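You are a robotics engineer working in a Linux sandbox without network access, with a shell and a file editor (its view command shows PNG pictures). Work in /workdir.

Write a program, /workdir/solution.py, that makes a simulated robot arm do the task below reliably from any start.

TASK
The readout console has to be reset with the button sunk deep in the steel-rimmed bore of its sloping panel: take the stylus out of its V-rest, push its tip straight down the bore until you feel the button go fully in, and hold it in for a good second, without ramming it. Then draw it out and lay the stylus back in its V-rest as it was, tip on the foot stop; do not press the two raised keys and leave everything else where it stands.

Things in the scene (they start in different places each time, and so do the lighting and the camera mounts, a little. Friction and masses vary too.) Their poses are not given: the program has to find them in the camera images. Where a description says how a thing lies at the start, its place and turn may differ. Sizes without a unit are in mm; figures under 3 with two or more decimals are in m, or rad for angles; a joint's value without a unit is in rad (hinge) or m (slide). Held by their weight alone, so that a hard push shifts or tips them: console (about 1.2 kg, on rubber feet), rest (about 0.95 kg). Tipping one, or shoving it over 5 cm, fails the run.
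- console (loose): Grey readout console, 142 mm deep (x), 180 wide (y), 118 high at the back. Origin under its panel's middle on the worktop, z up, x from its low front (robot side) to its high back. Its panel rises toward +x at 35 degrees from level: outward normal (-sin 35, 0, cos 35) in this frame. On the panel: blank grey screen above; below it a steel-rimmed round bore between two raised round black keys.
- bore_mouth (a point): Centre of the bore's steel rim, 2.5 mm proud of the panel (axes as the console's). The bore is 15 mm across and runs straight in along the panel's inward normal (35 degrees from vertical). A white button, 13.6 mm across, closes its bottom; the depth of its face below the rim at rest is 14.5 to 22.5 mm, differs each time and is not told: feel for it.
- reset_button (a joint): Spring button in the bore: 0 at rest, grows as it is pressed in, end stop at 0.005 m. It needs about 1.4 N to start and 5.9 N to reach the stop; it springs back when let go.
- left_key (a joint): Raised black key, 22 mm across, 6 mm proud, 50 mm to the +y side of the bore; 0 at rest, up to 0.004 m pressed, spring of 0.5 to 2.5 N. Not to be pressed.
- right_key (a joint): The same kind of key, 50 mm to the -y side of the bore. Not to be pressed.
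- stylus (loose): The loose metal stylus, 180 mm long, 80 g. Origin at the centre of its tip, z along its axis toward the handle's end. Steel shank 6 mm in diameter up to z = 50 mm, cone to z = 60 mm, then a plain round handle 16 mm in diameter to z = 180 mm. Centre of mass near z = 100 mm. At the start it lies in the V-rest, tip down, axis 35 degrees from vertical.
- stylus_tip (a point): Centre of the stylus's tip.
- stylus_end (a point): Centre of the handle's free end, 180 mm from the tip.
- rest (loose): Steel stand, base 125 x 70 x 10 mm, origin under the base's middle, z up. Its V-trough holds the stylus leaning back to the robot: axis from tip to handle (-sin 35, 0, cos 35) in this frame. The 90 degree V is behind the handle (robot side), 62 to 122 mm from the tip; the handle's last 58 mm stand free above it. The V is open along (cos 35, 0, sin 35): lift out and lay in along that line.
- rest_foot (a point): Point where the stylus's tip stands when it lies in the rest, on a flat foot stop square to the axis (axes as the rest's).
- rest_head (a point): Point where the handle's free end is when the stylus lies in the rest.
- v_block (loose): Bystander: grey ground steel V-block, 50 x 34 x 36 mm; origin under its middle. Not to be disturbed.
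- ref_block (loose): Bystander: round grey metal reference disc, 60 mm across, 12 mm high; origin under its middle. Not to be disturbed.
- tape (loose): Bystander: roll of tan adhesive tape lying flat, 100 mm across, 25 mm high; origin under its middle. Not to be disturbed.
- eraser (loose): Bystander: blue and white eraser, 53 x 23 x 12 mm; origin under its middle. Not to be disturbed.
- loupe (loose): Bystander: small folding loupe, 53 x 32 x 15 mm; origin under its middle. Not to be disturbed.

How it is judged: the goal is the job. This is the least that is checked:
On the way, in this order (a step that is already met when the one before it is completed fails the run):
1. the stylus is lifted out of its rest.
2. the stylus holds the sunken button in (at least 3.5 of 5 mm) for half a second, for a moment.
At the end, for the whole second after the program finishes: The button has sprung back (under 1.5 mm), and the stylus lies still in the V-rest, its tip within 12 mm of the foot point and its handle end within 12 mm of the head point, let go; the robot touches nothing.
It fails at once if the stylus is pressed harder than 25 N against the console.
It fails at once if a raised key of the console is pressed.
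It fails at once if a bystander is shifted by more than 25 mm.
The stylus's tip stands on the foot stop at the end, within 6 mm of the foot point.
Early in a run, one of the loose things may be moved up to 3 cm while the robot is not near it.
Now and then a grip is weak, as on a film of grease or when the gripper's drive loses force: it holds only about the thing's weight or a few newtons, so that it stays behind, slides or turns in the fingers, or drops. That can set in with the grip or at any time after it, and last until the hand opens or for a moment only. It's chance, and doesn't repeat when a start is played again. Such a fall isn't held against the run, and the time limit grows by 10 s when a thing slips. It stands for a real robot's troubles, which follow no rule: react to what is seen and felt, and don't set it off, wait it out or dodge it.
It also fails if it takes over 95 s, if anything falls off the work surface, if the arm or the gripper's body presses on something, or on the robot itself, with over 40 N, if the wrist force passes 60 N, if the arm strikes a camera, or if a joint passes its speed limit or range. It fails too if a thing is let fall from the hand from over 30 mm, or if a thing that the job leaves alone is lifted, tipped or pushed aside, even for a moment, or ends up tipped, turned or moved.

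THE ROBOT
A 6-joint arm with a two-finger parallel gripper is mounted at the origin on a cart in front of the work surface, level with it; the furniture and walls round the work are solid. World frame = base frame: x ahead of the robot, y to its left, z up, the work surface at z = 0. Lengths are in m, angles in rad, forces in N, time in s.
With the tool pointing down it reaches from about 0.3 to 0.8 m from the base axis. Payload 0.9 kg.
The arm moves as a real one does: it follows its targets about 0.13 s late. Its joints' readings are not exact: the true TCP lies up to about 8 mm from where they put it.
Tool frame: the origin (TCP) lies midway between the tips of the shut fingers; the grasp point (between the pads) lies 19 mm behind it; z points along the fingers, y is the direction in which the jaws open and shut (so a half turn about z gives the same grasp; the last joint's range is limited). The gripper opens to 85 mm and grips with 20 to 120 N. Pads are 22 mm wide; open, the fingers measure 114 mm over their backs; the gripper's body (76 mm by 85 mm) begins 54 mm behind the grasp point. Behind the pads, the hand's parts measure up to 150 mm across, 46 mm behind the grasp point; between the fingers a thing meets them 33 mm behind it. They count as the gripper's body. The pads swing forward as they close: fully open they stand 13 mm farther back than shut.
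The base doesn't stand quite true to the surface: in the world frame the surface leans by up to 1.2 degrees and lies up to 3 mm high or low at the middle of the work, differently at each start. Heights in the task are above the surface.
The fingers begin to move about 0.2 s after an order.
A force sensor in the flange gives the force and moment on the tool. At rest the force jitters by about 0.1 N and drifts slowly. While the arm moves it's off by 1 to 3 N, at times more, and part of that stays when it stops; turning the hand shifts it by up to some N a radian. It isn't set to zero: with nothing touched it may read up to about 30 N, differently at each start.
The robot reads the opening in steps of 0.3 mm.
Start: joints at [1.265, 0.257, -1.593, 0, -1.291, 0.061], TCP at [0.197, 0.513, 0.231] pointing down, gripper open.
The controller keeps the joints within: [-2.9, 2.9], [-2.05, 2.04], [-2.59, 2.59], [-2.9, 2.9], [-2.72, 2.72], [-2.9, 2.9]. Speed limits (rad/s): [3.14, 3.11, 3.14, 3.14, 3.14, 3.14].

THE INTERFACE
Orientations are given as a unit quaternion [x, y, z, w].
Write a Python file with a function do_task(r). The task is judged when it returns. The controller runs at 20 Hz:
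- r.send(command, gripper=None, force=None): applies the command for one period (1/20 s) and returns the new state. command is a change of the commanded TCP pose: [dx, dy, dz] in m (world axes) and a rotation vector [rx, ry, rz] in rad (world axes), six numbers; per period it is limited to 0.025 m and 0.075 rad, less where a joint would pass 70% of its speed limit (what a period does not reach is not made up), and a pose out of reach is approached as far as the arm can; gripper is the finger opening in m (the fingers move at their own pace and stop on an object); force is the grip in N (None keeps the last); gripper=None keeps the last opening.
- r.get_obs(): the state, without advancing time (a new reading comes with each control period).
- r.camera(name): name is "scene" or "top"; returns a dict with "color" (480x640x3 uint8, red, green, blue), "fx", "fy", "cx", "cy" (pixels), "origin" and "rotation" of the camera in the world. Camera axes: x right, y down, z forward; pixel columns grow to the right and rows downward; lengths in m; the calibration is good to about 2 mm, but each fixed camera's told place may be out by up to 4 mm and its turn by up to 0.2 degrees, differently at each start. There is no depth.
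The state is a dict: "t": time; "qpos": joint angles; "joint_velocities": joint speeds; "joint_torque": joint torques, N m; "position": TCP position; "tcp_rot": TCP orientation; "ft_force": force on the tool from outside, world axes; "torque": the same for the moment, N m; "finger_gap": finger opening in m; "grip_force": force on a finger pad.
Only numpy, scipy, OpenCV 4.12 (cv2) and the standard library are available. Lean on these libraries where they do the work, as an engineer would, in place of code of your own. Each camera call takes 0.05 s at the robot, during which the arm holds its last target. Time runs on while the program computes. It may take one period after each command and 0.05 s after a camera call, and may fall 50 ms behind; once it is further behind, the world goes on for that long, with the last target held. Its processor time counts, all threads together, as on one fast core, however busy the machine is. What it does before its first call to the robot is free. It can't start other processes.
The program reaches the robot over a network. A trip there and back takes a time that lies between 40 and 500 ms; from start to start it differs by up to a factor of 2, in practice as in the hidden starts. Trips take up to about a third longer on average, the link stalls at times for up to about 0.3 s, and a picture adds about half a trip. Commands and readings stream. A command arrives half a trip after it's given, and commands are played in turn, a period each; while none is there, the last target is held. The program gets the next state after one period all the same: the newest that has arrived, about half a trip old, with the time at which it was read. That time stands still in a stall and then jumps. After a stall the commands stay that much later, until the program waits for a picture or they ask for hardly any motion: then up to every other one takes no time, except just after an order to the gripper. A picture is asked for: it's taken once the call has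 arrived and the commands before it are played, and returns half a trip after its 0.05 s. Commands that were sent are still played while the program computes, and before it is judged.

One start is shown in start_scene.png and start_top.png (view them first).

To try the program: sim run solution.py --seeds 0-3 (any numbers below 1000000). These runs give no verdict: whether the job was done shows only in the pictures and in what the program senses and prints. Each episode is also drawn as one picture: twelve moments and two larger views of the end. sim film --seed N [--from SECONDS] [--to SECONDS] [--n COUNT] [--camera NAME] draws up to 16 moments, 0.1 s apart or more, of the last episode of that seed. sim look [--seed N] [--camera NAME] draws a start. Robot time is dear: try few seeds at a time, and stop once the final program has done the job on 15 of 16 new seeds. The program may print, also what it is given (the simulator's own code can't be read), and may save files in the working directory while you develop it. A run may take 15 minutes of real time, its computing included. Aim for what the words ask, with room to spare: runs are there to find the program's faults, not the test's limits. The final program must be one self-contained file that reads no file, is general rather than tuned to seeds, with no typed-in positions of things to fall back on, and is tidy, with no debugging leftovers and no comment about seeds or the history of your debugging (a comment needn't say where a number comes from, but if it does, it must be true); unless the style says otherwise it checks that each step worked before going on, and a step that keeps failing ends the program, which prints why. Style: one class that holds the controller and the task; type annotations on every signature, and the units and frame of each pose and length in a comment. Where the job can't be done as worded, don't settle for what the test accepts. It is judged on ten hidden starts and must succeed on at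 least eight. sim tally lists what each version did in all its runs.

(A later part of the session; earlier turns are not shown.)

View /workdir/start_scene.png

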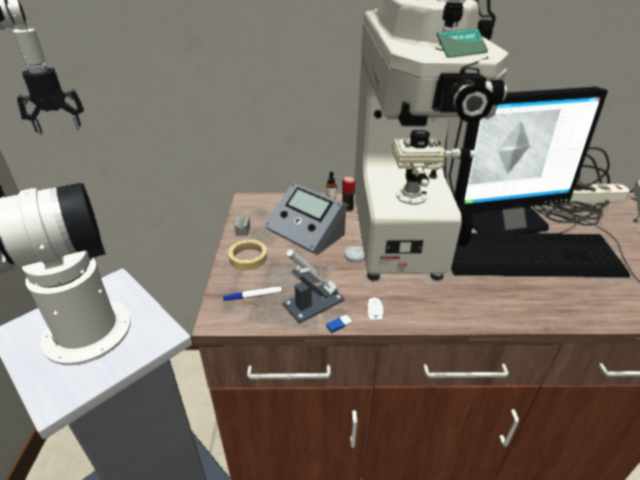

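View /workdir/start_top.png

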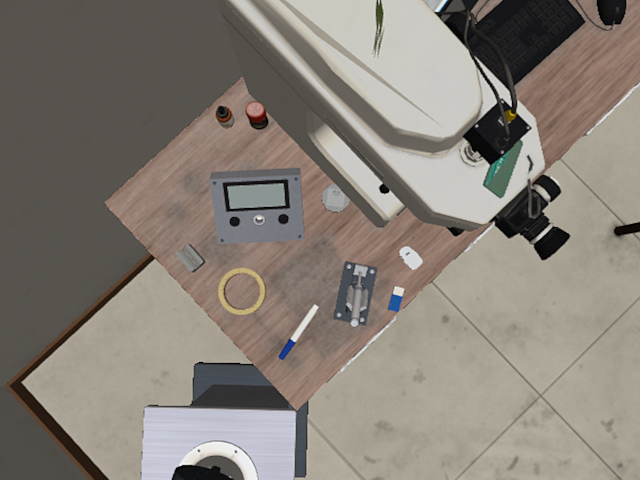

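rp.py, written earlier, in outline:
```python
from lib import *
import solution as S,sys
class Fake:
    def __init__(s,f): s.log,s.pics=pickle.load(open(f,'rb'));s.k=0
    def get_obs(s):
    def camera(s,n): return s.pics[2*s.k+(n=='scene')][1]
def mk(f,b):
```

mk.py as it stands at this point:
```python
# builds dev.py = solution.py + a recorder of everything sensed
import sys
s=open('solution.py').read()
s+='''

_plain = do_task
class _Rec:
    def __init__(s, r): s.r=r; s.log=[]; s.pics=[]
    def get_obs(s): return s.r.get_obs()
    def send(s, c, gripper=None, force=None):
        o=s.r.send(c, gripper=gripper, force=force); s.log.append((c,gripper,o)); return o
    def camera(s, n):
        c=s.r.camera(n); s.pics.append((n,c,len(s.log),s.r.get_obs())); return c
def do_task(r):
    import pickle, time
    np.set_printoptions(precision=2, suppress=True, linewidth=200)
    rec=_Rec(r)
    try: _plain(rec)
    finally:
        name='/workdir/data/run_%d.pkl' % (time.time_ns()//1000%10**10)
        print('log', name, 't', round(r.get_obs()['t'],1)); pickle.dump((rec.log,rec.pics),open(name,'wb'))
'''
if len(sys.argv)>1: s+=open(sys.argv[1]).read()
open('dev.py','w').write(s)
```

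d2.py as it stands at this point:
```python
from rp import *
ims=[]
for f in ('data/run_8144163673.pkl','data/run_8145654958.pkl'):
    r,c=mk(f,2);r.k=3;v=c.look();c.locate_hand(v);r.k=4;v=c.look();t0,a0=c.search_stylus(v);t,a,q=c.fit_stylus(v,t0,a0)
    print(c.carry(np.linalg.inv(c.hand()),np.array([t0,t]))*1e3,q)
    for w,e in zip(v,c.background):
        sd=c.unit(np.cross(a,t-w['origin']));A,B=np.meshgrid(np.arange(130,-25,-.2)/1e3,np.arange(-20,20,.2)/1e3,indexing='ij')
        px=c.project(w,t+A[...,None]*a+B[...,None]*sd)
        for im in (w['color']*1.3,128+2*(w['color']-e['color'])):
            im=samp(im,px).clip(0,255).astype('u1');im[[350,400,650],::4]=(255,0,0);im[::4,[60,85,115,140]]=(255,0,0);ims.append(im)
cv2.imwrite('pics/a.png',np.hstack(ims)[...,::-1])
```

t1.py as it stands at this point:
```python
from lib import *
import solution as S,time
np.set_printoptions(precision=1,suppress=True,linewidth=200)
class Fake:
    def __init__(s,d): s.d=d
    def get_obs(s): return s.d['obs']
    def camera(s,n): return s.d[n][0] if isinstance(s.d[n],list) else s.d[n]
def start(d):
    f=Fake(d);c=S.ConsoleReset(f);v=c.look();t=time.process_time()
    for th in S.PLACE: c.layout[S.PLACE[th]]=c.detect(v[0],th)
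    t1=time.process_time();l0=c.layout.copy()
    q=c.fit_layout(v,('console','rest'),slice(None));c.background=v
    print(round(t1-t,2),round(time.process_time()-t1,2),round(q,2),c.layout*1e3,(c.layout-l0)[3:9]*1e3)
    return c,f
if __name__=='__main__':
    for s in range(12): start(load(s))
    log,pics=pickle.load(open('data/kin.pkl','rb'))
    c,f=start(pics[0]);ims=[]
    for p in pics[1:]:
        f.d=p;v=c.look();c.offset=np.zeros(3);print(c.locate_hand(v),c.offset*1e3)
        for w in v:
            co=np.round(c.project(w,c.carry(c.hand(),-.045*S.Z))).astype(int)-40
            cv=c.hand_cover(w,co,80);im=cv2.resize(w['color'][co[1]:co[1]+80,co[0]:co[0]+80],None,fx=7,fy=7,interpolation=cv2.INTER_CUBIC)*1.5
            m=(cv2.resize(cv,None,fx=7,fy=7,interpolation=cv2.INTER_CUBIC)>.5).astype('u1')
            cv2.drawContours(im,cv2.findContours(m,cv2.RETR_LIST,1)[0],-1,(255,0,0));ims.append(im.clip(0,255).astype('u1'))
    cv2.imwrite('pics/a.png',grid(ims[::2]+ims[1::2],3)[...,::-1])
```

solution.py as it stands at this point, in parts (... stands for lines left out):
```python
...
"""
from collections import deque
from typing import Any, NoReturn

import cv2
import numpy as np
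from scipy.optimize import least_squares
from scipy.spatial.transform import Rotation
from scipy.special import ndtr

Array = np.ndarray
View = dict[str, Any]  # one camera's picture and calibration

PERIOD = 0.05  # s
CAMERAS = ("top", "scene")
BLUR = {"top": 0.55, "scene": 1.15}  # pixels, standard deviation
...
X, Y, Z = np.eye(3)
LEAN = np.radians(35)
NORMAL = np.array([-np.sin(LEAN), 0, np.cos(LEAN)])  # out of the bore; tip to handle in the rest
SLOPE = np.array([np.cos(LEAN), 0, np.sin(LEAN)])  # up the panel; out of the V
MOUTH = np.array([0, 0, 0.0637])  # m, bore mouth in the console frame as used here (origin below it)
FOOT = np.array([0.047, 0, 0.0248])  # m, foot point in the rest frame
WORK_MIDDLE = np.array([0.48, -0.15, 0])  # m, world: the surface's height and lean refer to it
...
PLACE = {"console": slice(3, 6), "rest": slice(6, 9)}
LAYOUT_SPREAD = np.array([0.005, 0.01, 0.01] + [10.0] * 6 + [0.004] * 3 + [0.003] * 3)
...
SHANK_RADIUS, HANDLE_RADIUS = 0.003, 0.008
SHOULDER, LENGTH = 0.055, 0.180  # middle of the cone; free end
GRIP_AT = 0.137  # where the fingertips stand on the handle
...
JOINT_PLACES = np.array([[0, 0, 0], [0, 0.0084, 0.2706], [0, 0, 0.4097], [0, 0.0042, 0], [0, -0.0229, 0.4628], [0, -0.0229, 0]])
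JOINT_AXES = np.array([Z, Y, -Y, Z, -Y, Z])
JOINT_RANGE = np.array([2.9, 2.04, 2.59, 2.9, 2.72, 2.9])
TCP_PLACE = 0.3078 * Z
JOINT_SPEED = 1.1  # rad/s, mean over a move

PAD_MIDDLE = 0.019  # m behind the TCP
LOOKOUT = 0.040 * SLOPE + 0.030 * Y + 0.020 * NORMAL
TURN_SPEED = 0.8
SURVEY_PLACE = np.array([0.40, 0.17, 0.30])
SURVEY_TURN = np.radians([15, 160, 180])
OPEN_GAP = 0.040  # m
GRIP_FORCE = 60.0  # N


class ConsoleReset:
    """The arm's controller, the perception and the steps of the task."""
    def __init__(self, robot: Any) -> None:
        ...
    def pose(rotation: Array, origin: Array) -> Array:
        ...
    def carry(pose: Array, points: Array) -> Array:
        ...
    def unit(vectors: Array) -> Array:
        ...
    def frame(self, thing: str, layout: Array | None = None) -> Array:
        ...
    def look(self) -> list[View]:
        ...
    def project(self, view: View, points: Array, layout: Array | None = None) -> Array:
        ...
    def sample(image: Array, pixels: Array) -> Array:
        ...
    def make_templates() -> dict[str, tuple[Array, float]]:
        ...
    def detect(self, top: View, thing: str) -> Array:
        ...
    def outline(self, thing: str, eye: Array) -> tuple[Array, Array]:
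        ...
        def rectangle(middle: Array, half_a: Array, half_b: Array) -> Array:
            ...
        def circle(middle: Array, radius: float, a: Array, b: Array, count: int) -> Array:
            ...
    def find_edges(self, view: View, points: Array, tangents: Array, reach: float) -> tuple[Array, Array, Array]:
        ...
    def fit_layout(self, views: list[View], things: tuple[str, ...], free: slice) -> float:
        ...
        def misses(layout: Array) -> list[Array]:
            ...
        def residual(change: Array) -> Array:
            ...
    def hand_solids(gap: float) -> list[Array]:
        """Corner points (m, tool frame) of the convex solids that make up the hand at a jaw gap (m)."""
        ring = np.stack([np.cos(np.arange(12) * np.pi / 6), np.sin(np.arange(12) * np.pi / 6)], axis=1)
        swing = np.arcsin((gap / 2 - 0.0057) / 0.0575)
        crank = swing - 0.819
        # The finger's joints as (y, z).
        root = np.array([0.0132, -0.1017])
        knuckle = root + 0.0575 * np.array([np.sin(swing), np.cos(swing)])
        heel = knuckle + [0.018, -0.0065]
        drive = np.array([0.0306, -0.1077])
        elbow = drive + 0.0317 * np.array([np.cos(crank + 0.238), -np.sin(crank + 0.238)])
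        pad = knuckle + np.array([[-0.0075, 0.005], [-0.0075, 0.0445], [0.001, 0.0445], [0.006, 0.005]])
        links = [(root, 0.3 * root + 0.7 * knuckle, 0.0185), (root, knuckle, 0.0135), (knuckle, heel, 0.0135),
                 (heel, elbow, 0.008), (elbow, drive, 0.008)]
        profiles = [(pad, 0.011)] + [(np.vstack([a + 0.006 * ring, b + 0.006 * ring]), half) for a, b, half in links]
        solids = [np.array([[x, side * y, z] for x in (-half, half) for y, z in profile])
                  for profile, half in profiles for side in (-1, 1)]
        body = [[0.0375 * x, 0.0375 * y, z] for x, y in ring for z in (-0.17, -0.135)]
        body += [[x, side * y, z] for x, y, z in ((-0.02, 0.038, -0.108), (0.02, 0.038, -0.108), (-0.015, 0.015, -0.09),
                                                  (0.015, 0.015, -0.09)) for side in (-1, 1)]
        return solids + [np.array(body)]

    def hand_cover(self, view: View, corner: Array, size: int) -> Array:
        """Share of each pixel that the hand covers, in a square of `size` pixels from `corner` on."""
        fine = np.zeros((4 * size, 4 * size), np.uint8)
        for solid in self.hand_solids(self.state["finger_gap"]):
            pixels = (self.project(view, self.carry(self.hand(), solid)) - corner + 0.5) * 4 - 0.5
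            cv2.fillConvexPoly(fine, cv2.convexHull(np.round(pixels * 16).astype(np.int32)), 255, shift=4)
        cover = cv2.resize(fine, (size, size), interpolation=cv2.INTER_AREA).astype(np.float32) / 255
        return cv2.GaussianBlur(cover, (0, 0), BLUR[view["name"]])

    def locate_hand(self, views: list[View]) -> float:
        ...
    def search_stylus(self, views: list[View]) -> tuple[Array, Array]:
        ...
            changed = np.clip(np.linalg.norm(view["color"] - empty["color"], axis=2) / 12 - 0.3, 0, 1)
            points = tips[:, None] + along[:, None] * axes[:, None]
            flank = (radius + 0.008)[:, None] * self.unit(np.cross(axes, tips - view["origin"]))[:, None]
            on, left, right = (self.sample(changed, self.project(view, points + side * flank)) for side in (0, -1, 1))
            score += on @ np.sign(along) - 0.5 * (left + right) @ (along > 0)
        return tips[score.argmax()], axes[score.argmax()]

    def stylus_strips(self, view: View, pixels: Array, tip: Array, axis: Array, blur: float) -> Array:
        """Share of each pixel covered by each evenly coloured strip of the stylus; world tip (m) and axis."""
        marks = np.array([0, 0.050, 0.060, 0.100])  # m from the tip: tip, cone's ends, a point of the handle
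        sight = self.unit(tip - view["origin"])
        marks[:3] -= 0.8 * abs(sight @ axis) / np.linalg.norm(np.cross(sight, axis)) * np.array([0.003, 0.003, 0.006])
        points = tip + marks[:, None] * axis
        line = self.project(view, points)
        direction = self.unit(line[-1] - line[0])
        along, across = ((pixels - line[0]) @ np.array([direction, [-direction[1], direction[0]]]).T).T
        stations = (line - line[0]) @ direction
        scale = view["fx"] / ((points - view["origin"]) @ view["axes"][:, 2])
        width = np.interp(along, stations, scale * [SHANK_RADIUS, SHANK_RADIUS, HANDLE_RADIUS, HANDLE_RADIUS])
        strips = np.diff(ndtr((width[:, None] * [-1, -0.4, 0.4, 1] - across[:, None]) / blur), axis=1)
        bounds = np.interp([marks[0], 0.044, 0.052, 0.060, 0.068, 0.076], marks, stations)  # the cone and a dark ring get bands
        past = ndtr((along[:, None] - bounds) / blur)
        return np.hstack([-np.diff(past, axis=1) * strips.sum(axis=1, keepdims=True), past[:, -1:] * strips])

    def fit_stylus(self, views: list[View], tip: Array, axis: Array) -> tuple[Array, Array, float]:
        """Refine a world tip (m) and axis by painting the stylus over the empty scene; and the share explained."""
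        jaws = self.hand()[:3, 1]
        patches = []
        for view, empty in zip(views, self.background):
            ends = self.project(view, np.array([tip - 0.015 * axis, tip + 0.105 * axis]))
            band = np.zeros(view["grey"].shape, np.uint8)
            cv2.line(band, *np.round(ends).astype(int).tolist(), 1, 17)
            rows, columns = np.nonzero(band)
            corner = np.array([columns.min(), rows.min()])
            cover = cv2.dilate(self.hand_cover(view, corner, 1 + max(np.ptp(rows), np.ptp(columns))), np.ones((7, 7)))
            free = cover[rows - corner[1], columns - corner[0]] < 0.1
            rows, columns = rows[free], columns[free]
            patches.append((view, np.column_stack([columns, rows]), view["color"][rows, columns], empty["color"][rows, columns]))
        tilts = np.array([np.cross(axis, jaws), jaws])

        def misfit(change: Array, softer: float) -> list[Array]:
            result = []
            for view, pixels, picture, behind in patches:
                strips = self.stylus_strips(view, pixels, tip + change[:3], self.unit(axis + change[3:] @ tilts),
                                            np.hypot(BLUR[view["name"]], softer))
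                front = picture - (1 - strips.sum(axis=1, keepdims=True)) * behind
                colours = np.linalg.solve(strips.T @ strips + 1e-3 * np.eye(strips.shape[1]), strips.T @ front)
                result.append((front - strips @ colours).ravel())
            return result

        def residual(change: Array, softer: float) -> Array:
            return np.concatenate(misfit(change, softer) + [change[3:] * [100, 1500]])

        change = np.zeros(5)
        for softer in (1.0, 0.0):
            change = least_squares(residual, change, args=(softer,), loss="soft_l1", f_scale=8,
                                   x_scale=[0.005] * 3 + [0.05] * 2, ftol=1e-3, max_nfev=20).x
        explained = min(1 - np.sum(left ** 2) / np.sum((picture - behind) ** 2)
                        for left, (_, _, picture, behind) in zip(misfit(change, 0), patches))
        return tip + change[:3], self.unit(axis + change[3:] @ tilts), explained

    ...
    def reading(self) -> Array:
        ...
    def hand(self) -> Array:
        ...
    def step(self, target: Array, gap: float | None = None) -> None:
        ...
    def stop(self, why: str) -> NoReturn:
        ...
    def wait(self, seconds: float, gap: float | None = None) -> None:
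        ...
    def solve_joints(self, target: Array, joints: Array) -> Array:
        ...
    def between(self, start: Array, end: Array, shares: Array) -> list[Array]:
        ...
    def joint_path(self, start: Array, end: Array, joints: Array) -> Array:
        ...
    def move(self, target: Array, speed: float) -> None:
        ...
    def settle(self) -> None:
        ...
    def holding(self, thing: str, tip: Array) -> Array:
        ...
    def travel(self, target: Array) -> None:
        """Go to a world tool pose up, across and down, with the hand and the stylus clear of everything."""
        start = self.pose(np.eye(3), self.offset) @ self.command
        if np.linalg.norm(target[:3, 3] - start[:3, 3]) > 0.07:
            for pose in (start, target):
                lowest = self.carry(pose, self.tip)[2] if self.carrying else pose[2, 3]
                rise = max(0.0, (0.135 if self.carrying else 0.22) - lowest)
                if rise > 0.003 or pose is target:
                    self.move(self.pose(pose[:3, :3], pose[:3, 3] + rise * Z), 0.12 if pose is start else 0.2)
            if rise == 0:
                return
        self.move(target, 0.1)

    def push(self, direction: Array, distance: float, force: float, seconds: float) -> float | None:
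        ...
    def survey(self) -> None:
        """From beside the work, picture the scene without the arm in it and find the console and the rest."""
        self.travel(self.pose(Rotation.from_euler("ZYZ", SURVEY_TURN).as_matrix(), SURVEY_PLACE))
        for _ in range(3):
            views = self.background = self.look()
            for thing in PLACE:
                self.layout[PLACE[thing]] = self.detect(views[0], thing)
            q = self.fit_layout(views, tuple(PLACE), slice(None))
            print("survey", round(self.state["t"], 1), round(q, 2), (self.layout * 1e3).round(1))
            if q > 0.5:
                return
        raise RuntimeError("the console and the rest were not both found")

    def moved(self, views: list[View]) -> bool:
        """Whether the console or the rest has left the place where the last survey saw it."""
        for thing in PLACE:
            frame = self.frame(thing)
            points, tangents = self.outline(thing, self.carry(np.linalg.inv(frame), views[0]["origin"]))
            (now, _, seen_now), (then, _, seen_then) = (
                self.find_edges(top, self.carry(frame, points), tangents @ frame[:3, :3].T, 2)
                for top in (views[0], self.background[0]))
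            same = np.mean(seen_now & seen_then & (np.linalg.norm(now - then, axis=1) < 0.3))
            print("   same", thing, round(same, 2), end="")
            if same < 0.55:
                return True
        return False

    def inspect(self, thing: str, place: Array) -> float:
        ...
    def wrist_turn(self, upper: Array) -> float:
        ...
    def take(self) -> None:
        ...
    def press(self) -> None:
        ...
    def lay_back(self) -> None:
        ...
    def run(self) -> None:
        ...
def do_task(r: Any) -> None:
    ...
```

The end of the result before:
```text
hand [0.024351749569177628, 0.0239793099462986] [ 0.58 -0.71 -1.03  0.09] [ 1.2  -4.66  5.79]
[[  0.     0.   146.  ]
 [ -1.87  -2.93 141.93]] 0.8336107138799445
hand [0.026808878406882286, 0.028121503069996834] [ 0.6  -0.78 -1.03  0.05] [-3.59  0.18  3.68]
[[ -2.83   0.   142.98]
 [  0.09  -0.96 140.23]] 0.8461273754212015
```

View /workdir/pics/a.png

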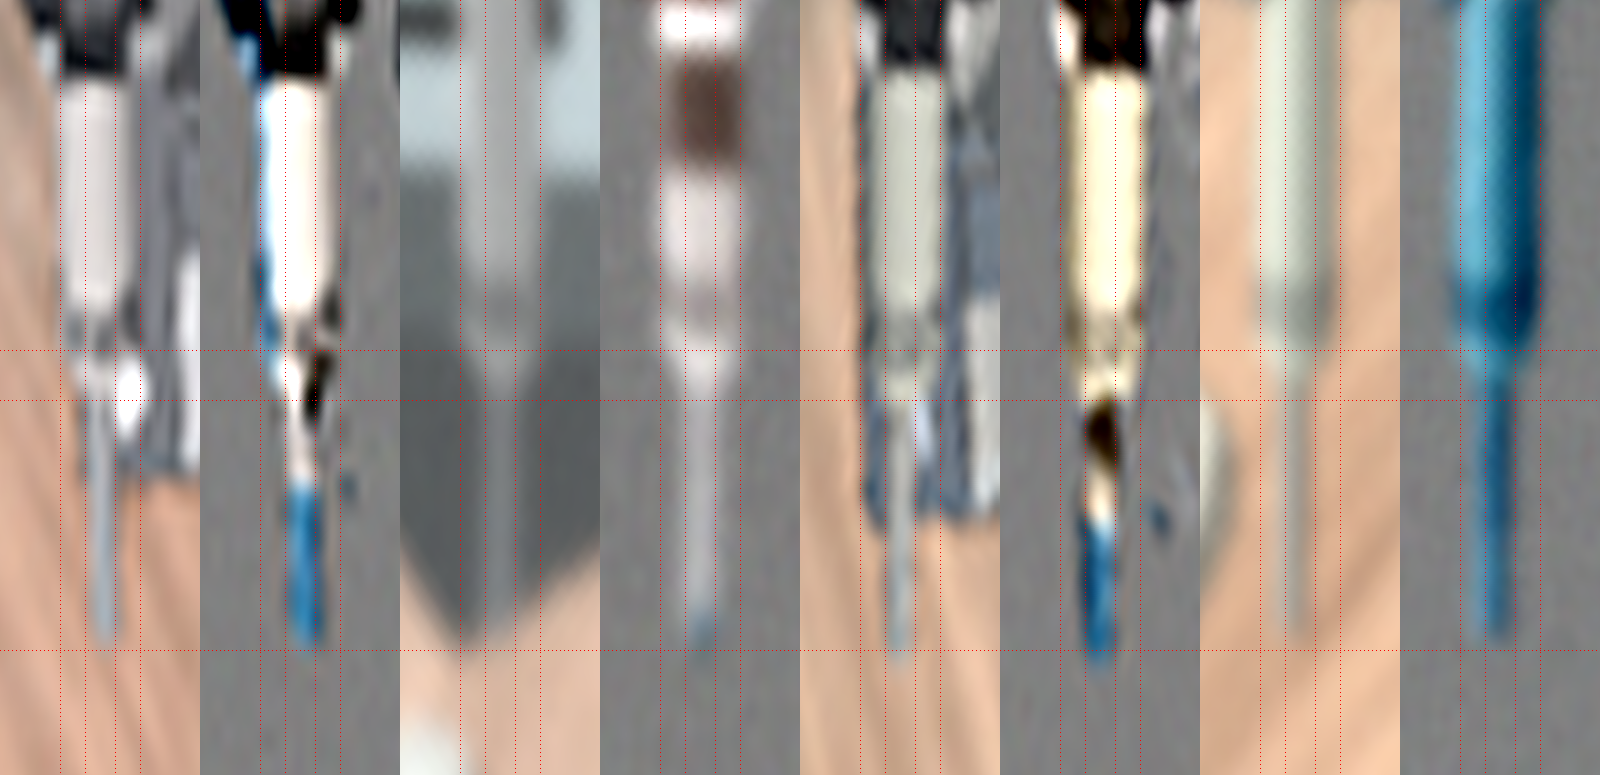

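```bash
cd /workdir; python3 - <<'E'
s=open('solution.py').read()
a=s.index('    def stylus_strips');b=s.index('    def fit_stylus')
s=s[:a]+'''    def stylus_strips(self, view: View, pixels: Array, tip: Array, axis: Array, blur: float) -> tuple[Array, Array]:
        """Share of each pixel covered by each of three lengthwise strips of the stylus, and its place (m) on the axis.

        The tip (m) and the axis are in the world; `blur` is in pixels.
        """
        sight = self.unit(tip - view["origin"])
        slant = np.linalg.norm(np.cross(sight, axis))
        bulge = 0.8 * abs(sight @ axis) / slant
        # m from the tip: where the outline starts, where the cone's starts and ends, and a point of the handle
        marks = np.array([SHANK_RADIUS * (1 - 0.8 / slant), 0.050 - bulge * SHANK_RADIUS,
                          0.060 - bulge * (HANDLE_RADIUS - SHANK_RADIUS), LENGTH])
        points = tip + marks[:, None] * axis
        line = self.project(view, points)
        direction = self.unit(line[-1] - line[0])
        along, across = np.array([direction, [-direction[1], direction[0]]]) @ (pixels - line[0]).T
        stations = (line - line[0]) @ direction
        scale = view["fx"] / ((points - view["origin"]) @ view["axes"][:, 2])
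        width = np.interp(along, stations, scale * [SHANK_RADIUS, SHANK_RADIUS, HANDLE_RADIUS, HANDLE_RADIUS])
        strips = np.diff(ndtr((width[:, None] * [-1, -0.4, 0.4, 1] - across[:, None]) / blur), axis=1)
        return strips * ndtr(along / blur)[:, None], np.interp(along, stations, marks)

'''+s[b:]
s=s.replace('''            for view, pixels, picture, behind in patches:
                strips = self.stylus_strips(view, pixels, tip + change[:3], self.unit(axis + change[3:] @ tilts),
                                            np.hypot(BLUR[view["name"]], softer))
                front = picture - (1 - strips.sum(axis=1, keepdims=True)) * behind
                colours = np.linalg.solve(strips.T @ strips + 1e-3 * np.eye(strips.shape[1]), strips.T @ front)
                result.append((front - strips @ colours).ravel())
''','''            for view, pixels, picture, behind, bands in patches:
                strips, _ = self.stylus_strips(view, pixels, tip + change[:3], self.unit(axis + change[3:] @ tilts),
                                               np.hypot(BLUR[view["name"]], softer))
                cover = strips.sum(axis=1, keepdims=True)
                parts = np.hstack([cover * bands[:, :-1], strips * bands[:, -1:]])
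                front = picture - (1 - cover) * behind
                colours = np.linalg.solve(parts.T @ parts + 1e-3 * np.eye(parts.shape[1]), parts.T @ front)
                result.append((front - parts @ colours).ravel())
''')
s=s.replace('''            patches.append((view, np.column_stack([columns, rows]), view["color"][rows, columns], empty["color"][rows, columns]))
''','''            pixels = np.column_stack([columns, rows])
            # Bands of free colour: the shank, short ones over the cone and its dark ring, the handle.
            place, knots = self.stylus_strips(view, pixels, tip, axis, 1.0)[1], np.arange(0.036, 0.085, 0.006)
            bands = np.column_stack([np.interp(place, knots, one) for one in np.eye(len(knots))])
            patches.append((view, pixels, view["color"][rows, columns], empty["color"][rows, columns], bands))
''')
s=s.replace("(_, _, picture, behind) in zip","(_, _, picture, behind, _) in zip")
open('solution.py','w').write(s)
E
python3 d2.py
cat > hc.py <<'E'
from rp import *
from scipy.optimize import least_squares
cases=[]
for f in ('data/run_8144163673.pkl','data/run_8145654958.pkl'):
    r,c=mk(f,2);r.k=3;v=c.look();c.locate_hand(v);cases.append((c,v,c.offset.copy(),c.state))
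import t1
log,pics=pickle.load(open('data/kin.pkl','rb'))
for p in pics[1:3]:
    c,f=t1.start(pics[0]);f.d=p;c.wait=lambda *a:None;c.settle=lambda:None;v=c.look();c.locate_hand(v);cases.append((c,v,c.offset.copy(),c.state))
E
sed -i 's/f=Fake(d);c=S.ConsoleReset(f);/f=Fake(d);c=S.ConsoleReset(f);c.wait=lambda *a:None;c.settle=lambda:None;/' t1.py
cat >> hc.py <<'E'
ims=[]
for c,v,o,st in cases:
    for w,e in zip(v,c.background):
        w=dict(w,color=np.repeat(np.clip(np.linalg.norm(w['color']-e['color'],axis=2),0,90)[...,None]*2,3,2))
        ims.append(show(c,w,c.carry(c.hand(),-.06*S.Z),n=76,k=6))
cv2.imwrite('pics/b.png',grid(ims,4)[...,::-1])
E
python3 hc.py
```

View /workdir/pics/b.png

```text
hand [0.024351749569177628, 0.0239793099462986] [ 0.58 -0.71 -1.03  0.09] [ 1.2  -4.66  5.79]
[[  0.     0.   146.  ]
 [  0.05  -2.91 136.54]] 0.8946302313582409
hand [0.026808878406882286, 0.028121503069996834] [ 0.6  -0.78 -1.03  0.05] [-3.59  0.18  3.68]
[[ -2.83   0.   142.98]
 [ -0.01  -1.52 135.73]] 0.8465937472236958
hand [0.024351749569177628, 0.0239793099462986] [ 0.58 -0.71 -1.03  0.09] [ 1.2  -4.66  5.79]
hand [0.026808878406882286, 0.028121503069996834] [ 0.6  -0.78 -1.03  0.05] [-3.59  0.18  3.68]
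0.09 0.24 0.79 [   4.4   12.6   -5.6  553.7  -35.  -231.3  479.9 -237.2 -155.1    2.2    2.    -0.1   -1.9   -0.8   -0.2] [-4.3 -1.  30.5 -2.1  0.8 19.5]
hand [0.02888777293264866, 0.02166403830051422] [ 0.2 -0.2 -0.3  0. ] [ 3.7 -3.1  6.8]
0.08 0.23 0.79 [   4.4   12.6   -5.6  553.7  -35.  -231.3  479.9 -237.2 -155.1    2.2    2.    -0.1   -1.9   -0.8   -0.2] [-4.3 -1.  30.5 -2.1  0.8 19.5]
hand [0.02528964728116989, 0.058615975081920624] [ 0.7 -0.9 -1.3  0.1] [ 2.2 -3.8  4.4]
```

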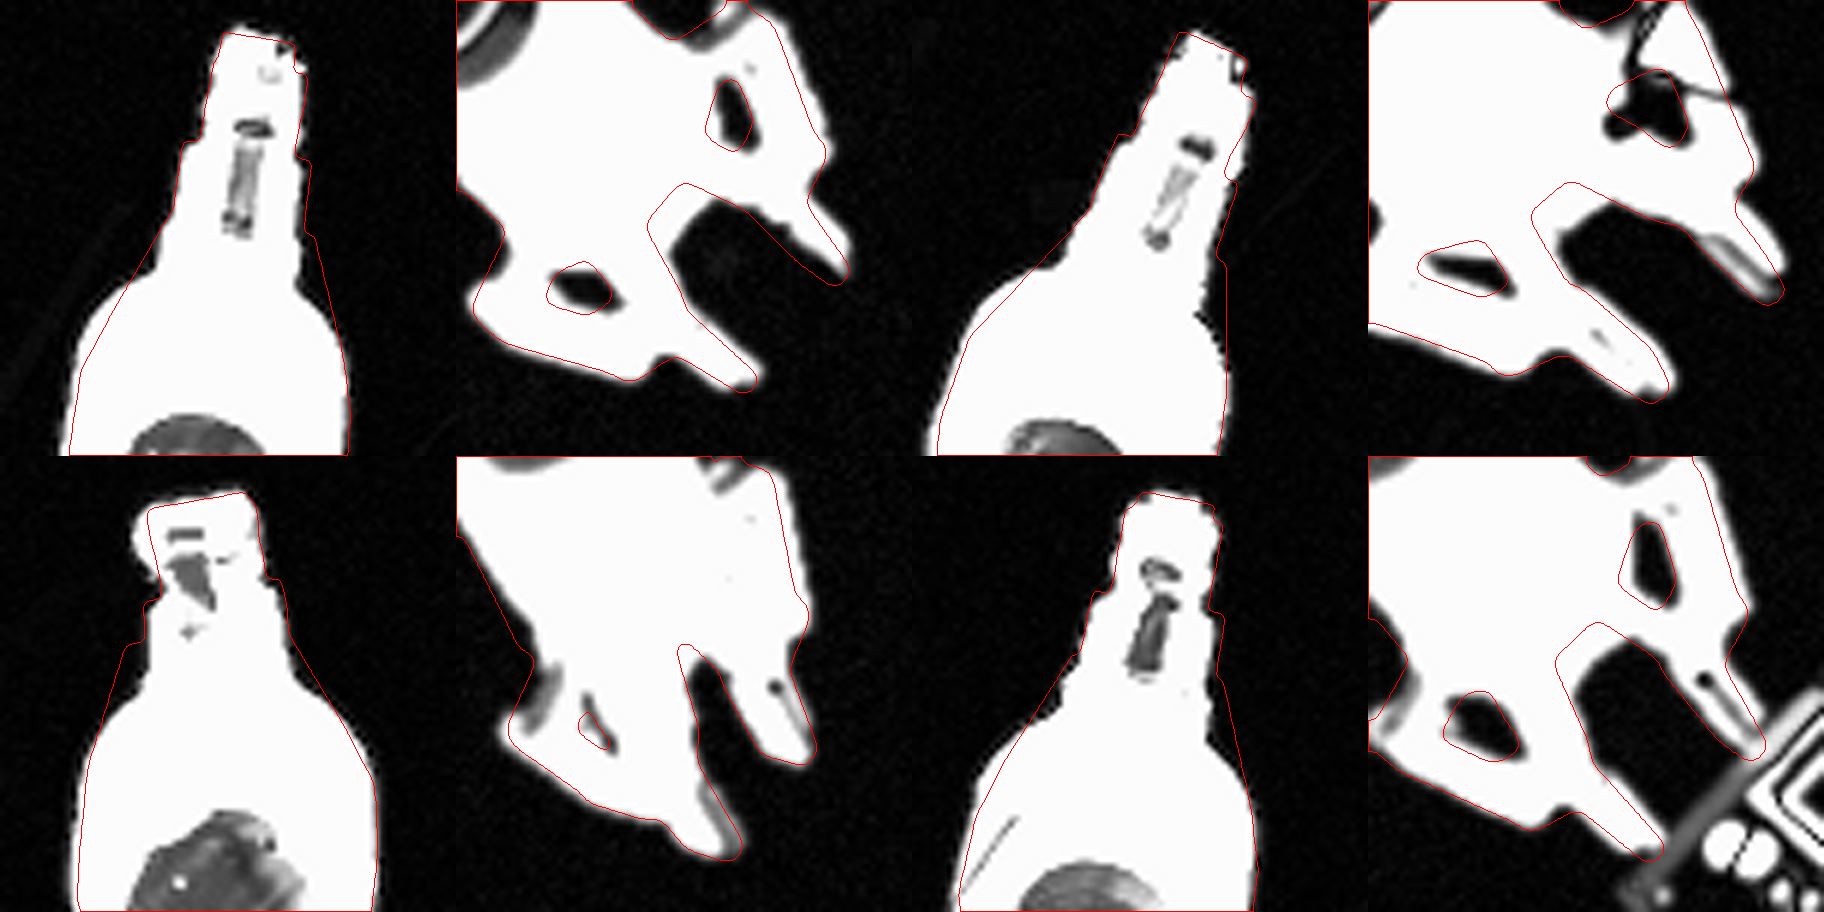

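```bash
cd /workdir; python3 - <<'E'
s=open('solution.py').read()
a=s.index('        body = [[0.0375');b=s.index('    def hand_cover')
s=s[:a]+'''        body = [[0.0375 * x, 0.0375 * y, z] for x, y in ring for z in (-0.165, -0.130)]
        palm = [[a * x, b * y, z] for x, y, z in ((0.030, 0.022, -0.130), (0.015, 0.040, -0.108), (0.015, 0.016, -0.075))
                for a in (-1, 1) for b in (-1, 1)]
        return solids + [np.array(body), np.array(palm)]

'''+s[b:]
s=s.replace('''            same = np.mean(seen_now & seen_then & (np.linalg.norm(now - then, axis=1) < 0.3))
''','''            tool = self.project(views[0], self.carry(self.hand(), np.outer(np.arange(-0.3, 0.15, 0.01), Z)))
            clear = seen_then & (cdist(then, tool).min(axis=1) > 14)
            same = np.mean((seen_now & (np.linalg.norm(now - then, axis=1) < 0.3))[clear])
''')
s=s.replace("from scipy.spatial.transform","from scipy.spatial.distance import cdist\nfrom scipy.spatial.transform")
s=s.replace("[0.40, 0.17, 0.30]","[0.37, 0.10, 0.32]")
s=s.replace("0.12 if pose is start else 0.2)","0.12 if pose is start else 0.18 if self.carrying else 0.28)")
s=s.replace('''        self.travel(self.pose(Rotation.from_euler("ZYZ", SURVEY_TURN).as_matrix(), SURVEY_PLACE))''','''        roll = np.radians(180 - 50 * self.upper[1]) if self.background else np.pi
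        self.travel(self.pose(Rotation.from_euler("ZYZ", [*SURVEY_TURN, roll]).as_matrix(), SURVEY_PLACE))''')
s=s.replace("[15, 160, 180]","[10, 160]")
open('solution.py','w').write(s)
E
python3 hc.py; python3 d2.py; python3 -c "
import solution as S,numpy as np
from scipy.spatial.transform import Rotation as R
for r in (130,230): print(r,R.from_euler('ZYZ',[0,145,r],degrees=True).apply([0,1,0])@S.SLOPE)"; python3 mk.py; sim run dev.py --seeds 1-2
```

```text
hand [0.016017543151974678, 0.014812449924647808] [ 0.29 -0.35 -0.52  0.04] [ 1.39 -4.13  6.9 ]
hand [0.019852055236697197, 0.01435149647295475] [ 0.34 -0.44 -0.58  0.03] [-3.65  0.53  5.35]
0.08 0.21 0.79 [   4.4   12.6   -5.6  553.7  -35.  -231.3  479.9 -237.2 -155.1    2.2    2.    -0.1   -1.9   -0.8   -0.2] [-4.3 -1.  30.5 -2.1  0.8 19.5]
hand [0.0210519228130579, 0.017840493470430374] [ 0.1 -0.2 -0.2  0. ] [ 3.6 -2.8  7.3]
0.06 0.15 0.79 [   4.4   12.6   -5.6  553.7  -35.  -231.3  479.9 -237.2 -155.1    2.2    2.    -0.1   -1.9   -0.8   -0.2] [-4.3 -1.  30.5 -2.1  0.8 19.5]
hand [0.01536363735795021, 0.05207351595163345] [ 0.3 -0.5 -0.7  0.1] [ 2.2 -3.3  6.3]
hand [0.016017543151974678, 0.014812449924647808] [ 0.29 -0.35 -0.52  0.04] [ 1.39 -4.13  6.9 ]
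[[  0.     0.   146.  ]
 [  0.67  -2.15 137.43]] 0.8934275926649696
hand [0.019852055236697197, 0.01435149647295475] [ 0.34 -0.44 -0.58  0.03] [-3.65  0.53  5.35]
[[ -2.88   0.   145.97]
 [  0.34  -0.75 137.65]] 0.8589944897634213
130 0.766044443118978
230 -0.7660444431189779
seed 1: stopped at 34.48 s: the program stopped with an error, or used up its computing time (34.48 s, 0.42 s of it while the program computed)
  peaks (forces smoothed over 0.04 s; joint_speed as a share of its limit): {'wrist_N': 4.35, 'joint_speed': 0.38}
  printed:
    Traceback (most recent call last):
      File "/workdir/dev.py", line 641, in do_task
        try: _plain(rec)
             ~~~~~~^^^^^
      File "/workdir/dev.py", line 626, in do_task
        ConsoleReset(r).run()
        ~~~~~~~~~~~~~~~~~~~^^
      File "/workdir/dev.py", line 621, in run
        self.press()
        ~~~~~~~~~~^^
      File "/workdir/dev.py", line 596, in press
        self.inspect("console", MOUTH + 0.025 * NORMAL)
        ~~~~~~~~~~~~^^^^^^^^^^^^^^^^^^^^^^^^^^^^^^^^^^^
      File "/workdir/dev.py", line 559, in inspect
        raise RuntimeError("the stylus is not seen in the hand")
    RuntimeError: the stylus is not seen in the hand
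    survey 3.0 0.77 [  -0.     1.3   10.5  531.1   -7.4  252.   417.4 -297.5 -423.2   -4.4    5.5   -0.4    0.2    0.5   -1.2]
       same console 0.03survey 11.3 0.77 [   0.     1.7   11.6  554.   -17.4  251.5  417.4 -297.5 -423.1   -4.4    5.4   -0.3    0.4    0.6   -1.2]
       same console 1.0   same rest 1.0hand [0.019264012575149536, 0.013614218682050705] [ 0.36 -0.47 -0.61  0.03] [-3.61  0.69  5.25]
    grip 0.014601999999999999 58.20512115955353 [-0.84  0.61 -4.64]
       same console 1.0   same rest 1.0 inspect rest 21.1 tip [  0.5   0.2 135.2] axis [-1.2 -0.3] 0.85 gap 0.014601999999999999 58.2
       same console 1.0   same rest 0.98 inspect console 25.1 tip [  0.9  -3.1 135.7] axis [0.  0.1] 0.59 gap 0.014601999999999999 58.3
    survey 28.1 0.77 [   0.2    2.3    9.8  554.1  -17.4  251.7  417.4 -297.4 -423.5   -5.     4.9    0.5    0.3    0.4   -1.3]
       same console 1.0   same rest 1.0 inspect console 31.2 tip [  1.2  -3.  134.8] axis [0.5 0.1] 0.54 gap 0.014601999999999999 58.3
    survey 34.2 0.78 [   0.1    2.5   10.8  554.1  -17.4  251.6  417.4 -297.5 -423.5   -4.9    5.1    0.3    0.2    0.4   -1.3]
    log /workdir/data/run_8414504844.pkl t 34.3
seed 2: stopped at 31.26 s: the program stopped with an error, or used up its computing time (31.26 s, 0.45 s of it while the program computed)
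  peaks (forces smoothed over 0.04 s; joint_speed as a share of its limit): {'wrist_N': 4.15, 'joint_speed': 0.46}
  printed:
    Traceback (most recent call last):
      File "/workdir/dev.py", line 641, in do_task
        try: _plain(rec)
             ~~~~~~^^^^^
      File "/workdir/dev.py", line 626, in do_task
        ConsoleReset(r).run()
        ~~~~~~~~~~~~~~~~~~~^^
      File "/workdir/dev.py", line 620, in run
        self.take()
        ~~~~~~~~~^^
      File "/workdir/dev.py", line 591, in take
        if self.inspect("rest", FOOT + LOOKOUT) > 0.008:
           ~~~~~~~~~~~~^^^^^^^^^^^^^^^^^^^^^^^^
      File "/workdir/dev.py", line 559, in inspect
        raise RuntimeError("the stylus is not seen in the hand")
    RuntimeError: the stylus is not seen in the hand
    survey 2.9 0.76 [   0.5   13.6  -10.3  558.8  -20.2 -211.6  486.7 -239.  -585.1    3.5   -1.2    1.8   -2.1   -0.7   -1.3]
       same console 0.07survey 9.2 0.76 [   1.    14.8  -13.2  573.6  -10.1 -210.9  486.7 -238.9 -585.5    2.3   -1.5    3.    -1.7   -0.5   -2.3]
       same console 1.0   same rest 1.0hand [0.012906743213534355, 0.015874087810516357] [ 0.38 -0.51 -0.75  0.04] [ 3.44 -1.01  6.51]
    grip 0.014601999999999999 58.33882302045822 [-0.5  -0.95 -4.31]
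       same console 1.0   same rest 0.92 inspect rest 18.3 tip [ -1.5   1.4 136.6] axis [ 5. -1.] 0.52 gap 0.014601999999999999 58.2
    survey 22.4 0.71 [   0.9   15.1  -12.3  573.6  -10.1 -210.6  486.8 -239.  -585.     2.3   -1.5    2.9   -2.    -0.8   -2.1]
       same console 1.0   same rest 0.94 inspect rest 26.6 tip [ -1.8   1.8 136.1] axis [ 5.1 -1. ] 0.56 gap 0.014601999999999999 58.3
    survey 31.0 0.7 [   0.6   15.7  -11.9  573.6  -10.  -210.6  486.9 -239.  -584.8    2.2   -1.7    2.9   -2.1   -0.8   -2. ]
    log /workdir/data/run_8401411646.pkl t 31.1
seed 1 drawn, picture: /workdir/pics/film_20_1.png
seed 2 drawn, picture: /workdir/pics/film_20_2.png
2 run
```

```bash
cd /workdir; cat > d2.py <<'E'
from rp import *
ims=[]
for arg in sys.argv[1:]:
    f,b,h,k=arg.split(',');r,c=mk(f'data/run_{f}.pkl',int(b));r.k=int(h);c.locate_hand(c.look());r.k=int(k);v=c.look();t0,a0=c.search_stylus(v);t,a,q=c.fit_stylus(v,t0,a0)
    print(c.carry(np.linalg.inv(c.hand()),np.array([t0,t]))*1e3,np.degrees(np.array([a0,a])@c.hand()[:3,:2]),q)
    for w,e in zip(v,c.background):
        sd=c.unit(np.cross(a,t-w['origin']));A,B=np.meshgrid(np.arange(140,-25,-.25)/1e3,np.arange(-20,20,.25)/1e3,indexing='ij')
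        px=c.project(w,t+A[...,None]*a+B[...,None]*sd)
        for im in (w['color']*1.3,128+3*(w['color']-e['color'])):
            im=samp(im,px).clip(0,255).astype('u1');im[[320,360,560],::4]=(255,0,0);im[::4,[48,68,92,112]]=(255,0,0);ims.append(im)
cv2.imwrite('pics/a.png',grid(ims,12)[...,::-1])
E
python3 d2.py 8414504844,2,3,5 8401411646,2,3,4 8401411646,5,3,6
```

View /workdir/pics/a.png

```text
hand [0.019264012575149536, 0.013640441931784153] [ 0.36 -0.47 -0.61  0.03] [-3.61  0.69  5.25]
[[  5.55  -0.   139.9 ]
 [  0.89  -3.07 135.76]] [[-2.    0.  ]
 [ 0.06  0.13]] 0.585766366152448
hand [0.012900898233056068, 0.015857594087719917] [ 0.38 -0.51 -0.75  0.04] [ 3.44 -1.01  6.51]
[[  2.88  -0.   145.97]
 [ -1.45   1.39 136.48]] [[-1.   -0.  ]
 [ 5.08 -1.04]] 0.5158884598819404
hand [0.023649578914046288, 0.023929087445139885] [ 0.44 -0.59 -0.87  0.05] [ 3.19 -0.91  6.56]
[[  2.83  -0.   142.98]
 [ -1.74   2.02 136.29]] [[-1.   -0.  ]
 [ 5.15 -1.06]] 0.5554723945201185
```

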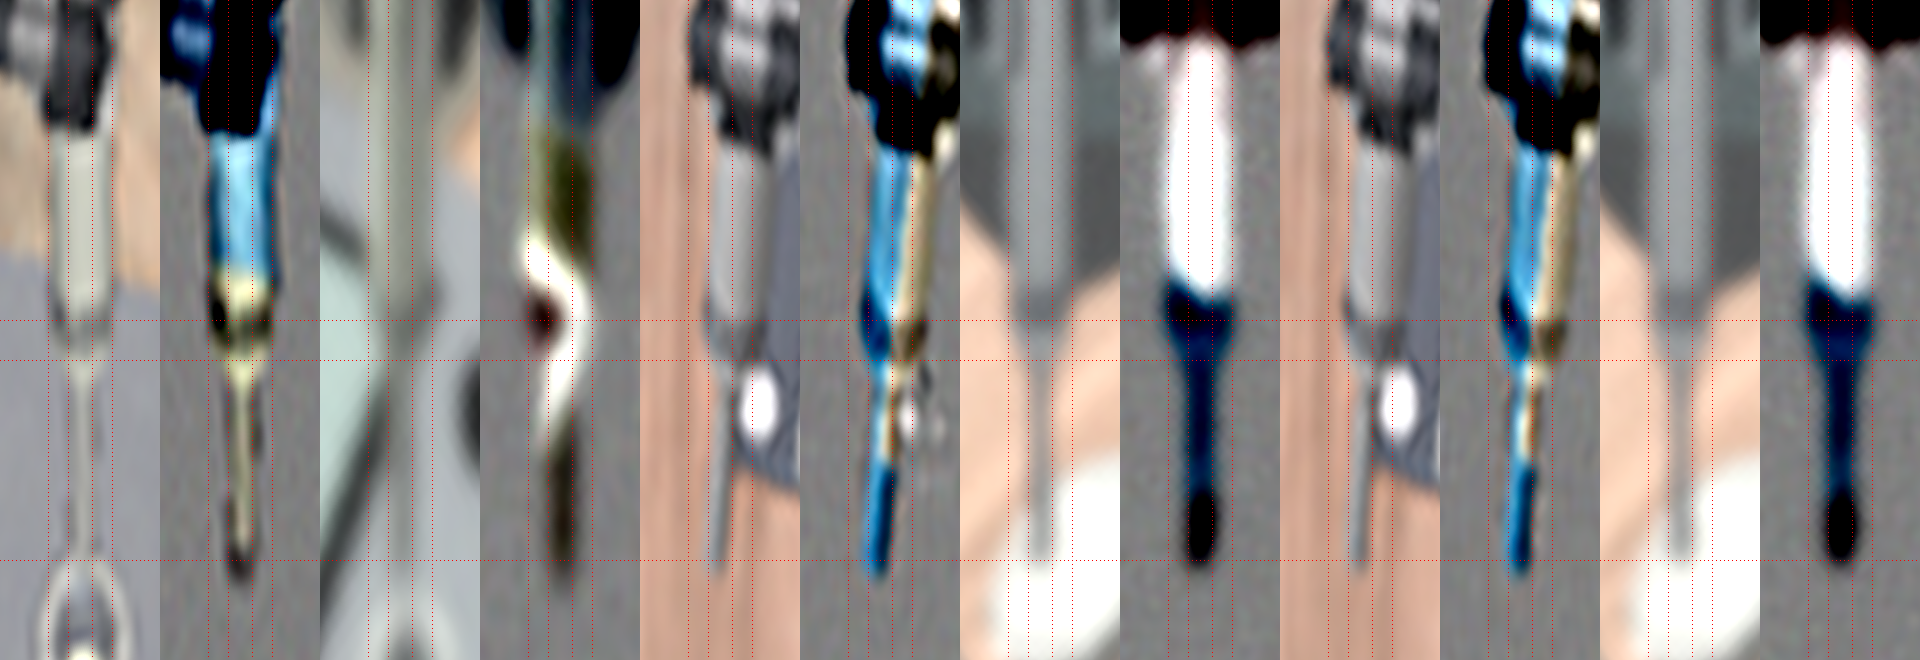

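```bash
cd /workdir; cat > d3.py <<'E'
from rp import *
import scipy.optimize as so
orig=S.least_squares
def spy(fun,x0,**k):
    r=orig(fun,x0,**k)
    if 'args' in k:
        print(k['args'],r.x*1e3,round(r.cost),r.nfev,r.status);spy.fun=fun
    return r
S.least_squares=spy
r,c=mk('data/run_8401411646.pkl',2);r.k=3;c.locate_hand(c.look());r.k=4;v=c.look();t0,a0=c.search_stylus(v)
H=c.hand()
ims=[]
for t0,a0 in [(t0,a0),(c.carry(H,np.array([0,0,.137])),-H[:3,2]),(c.carry(H,np.array([0.003,0,.137])),-H[:3,2])]:
    t,a,q=c.fit_stylus(v,t0,a0);print(c.carry(np.linalg.inv(H),t)*1e3,np.degrees(a@H[:3,:2]),q)
    mis=spy.fun.__closure__[0].cell_contents;P=[x.cell_contents for x in mis.__closure__ if isinstance(x.cell_contents,list)][0]
    for ch in (np.zeros(5),):
      for res,p in zip(mis(ch,0),P):
        o=p[1].min(0);im=np.full((50,50,3),128.);im[p[1][:,1]-o[1],p[1][:,0]-o[0]]=128+3*res.reshape(-1,3);ims.append(im)
        im=np.full((50,50,3),128.);im[p[1][:,1]-o[1],p[1][:,0]-o[0]]=p[2];ims.append(im)
cv2.imwrite('pics/a.png',cv2.resize(grid(ims,4).clip(0,255).astype('u1'),None,fx=8,fy=8,interpolation=0)[...,::-1])
E
sed -i 's/(50,50,3)/(64,64,3)/g; s/fx=8,fy=8/fx=7,fy=7/' d3.py; python3 d3.py
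```

View /workdir/pics/a.png

```text
hand [0.012900898233056068, 0.015857594087719917] [ 0.38 -0.51 -0.75  0.04] [ 3.44 -1.01  6.51]
(1.0,) [ -6.41  -1.37   9.36 113.75 -27.95] 41209 12 2
(0.0,) [ -6.1   -1.37   8.47 106.63 -18.23] 33580 4 2
[ -1.45   1.39 136.48] [ 5.08 -1.04] 0.5158884598819404
(1.0,) [ -0.5   -1.82   1.77 102.41 -20.86] 43842 10 2
(0.0,) [ -0.18  -1.77   1.06  96.61 -15.22] 36012 3 2
[ -1.56   1.3  136.59] [ 5.51 -0.87] 0.47729692869777096
(1.0,) [ -2.17  -4.27   1.66 103.1  -18.96] 43877 6 2
(0.0,) [ -1.84  -4.26   0.97  97.48 -14.65] 35991 3 2
[ -1.55   1.28 136.6 ] [ 5.56 -0.84] 0.474129461987302
```

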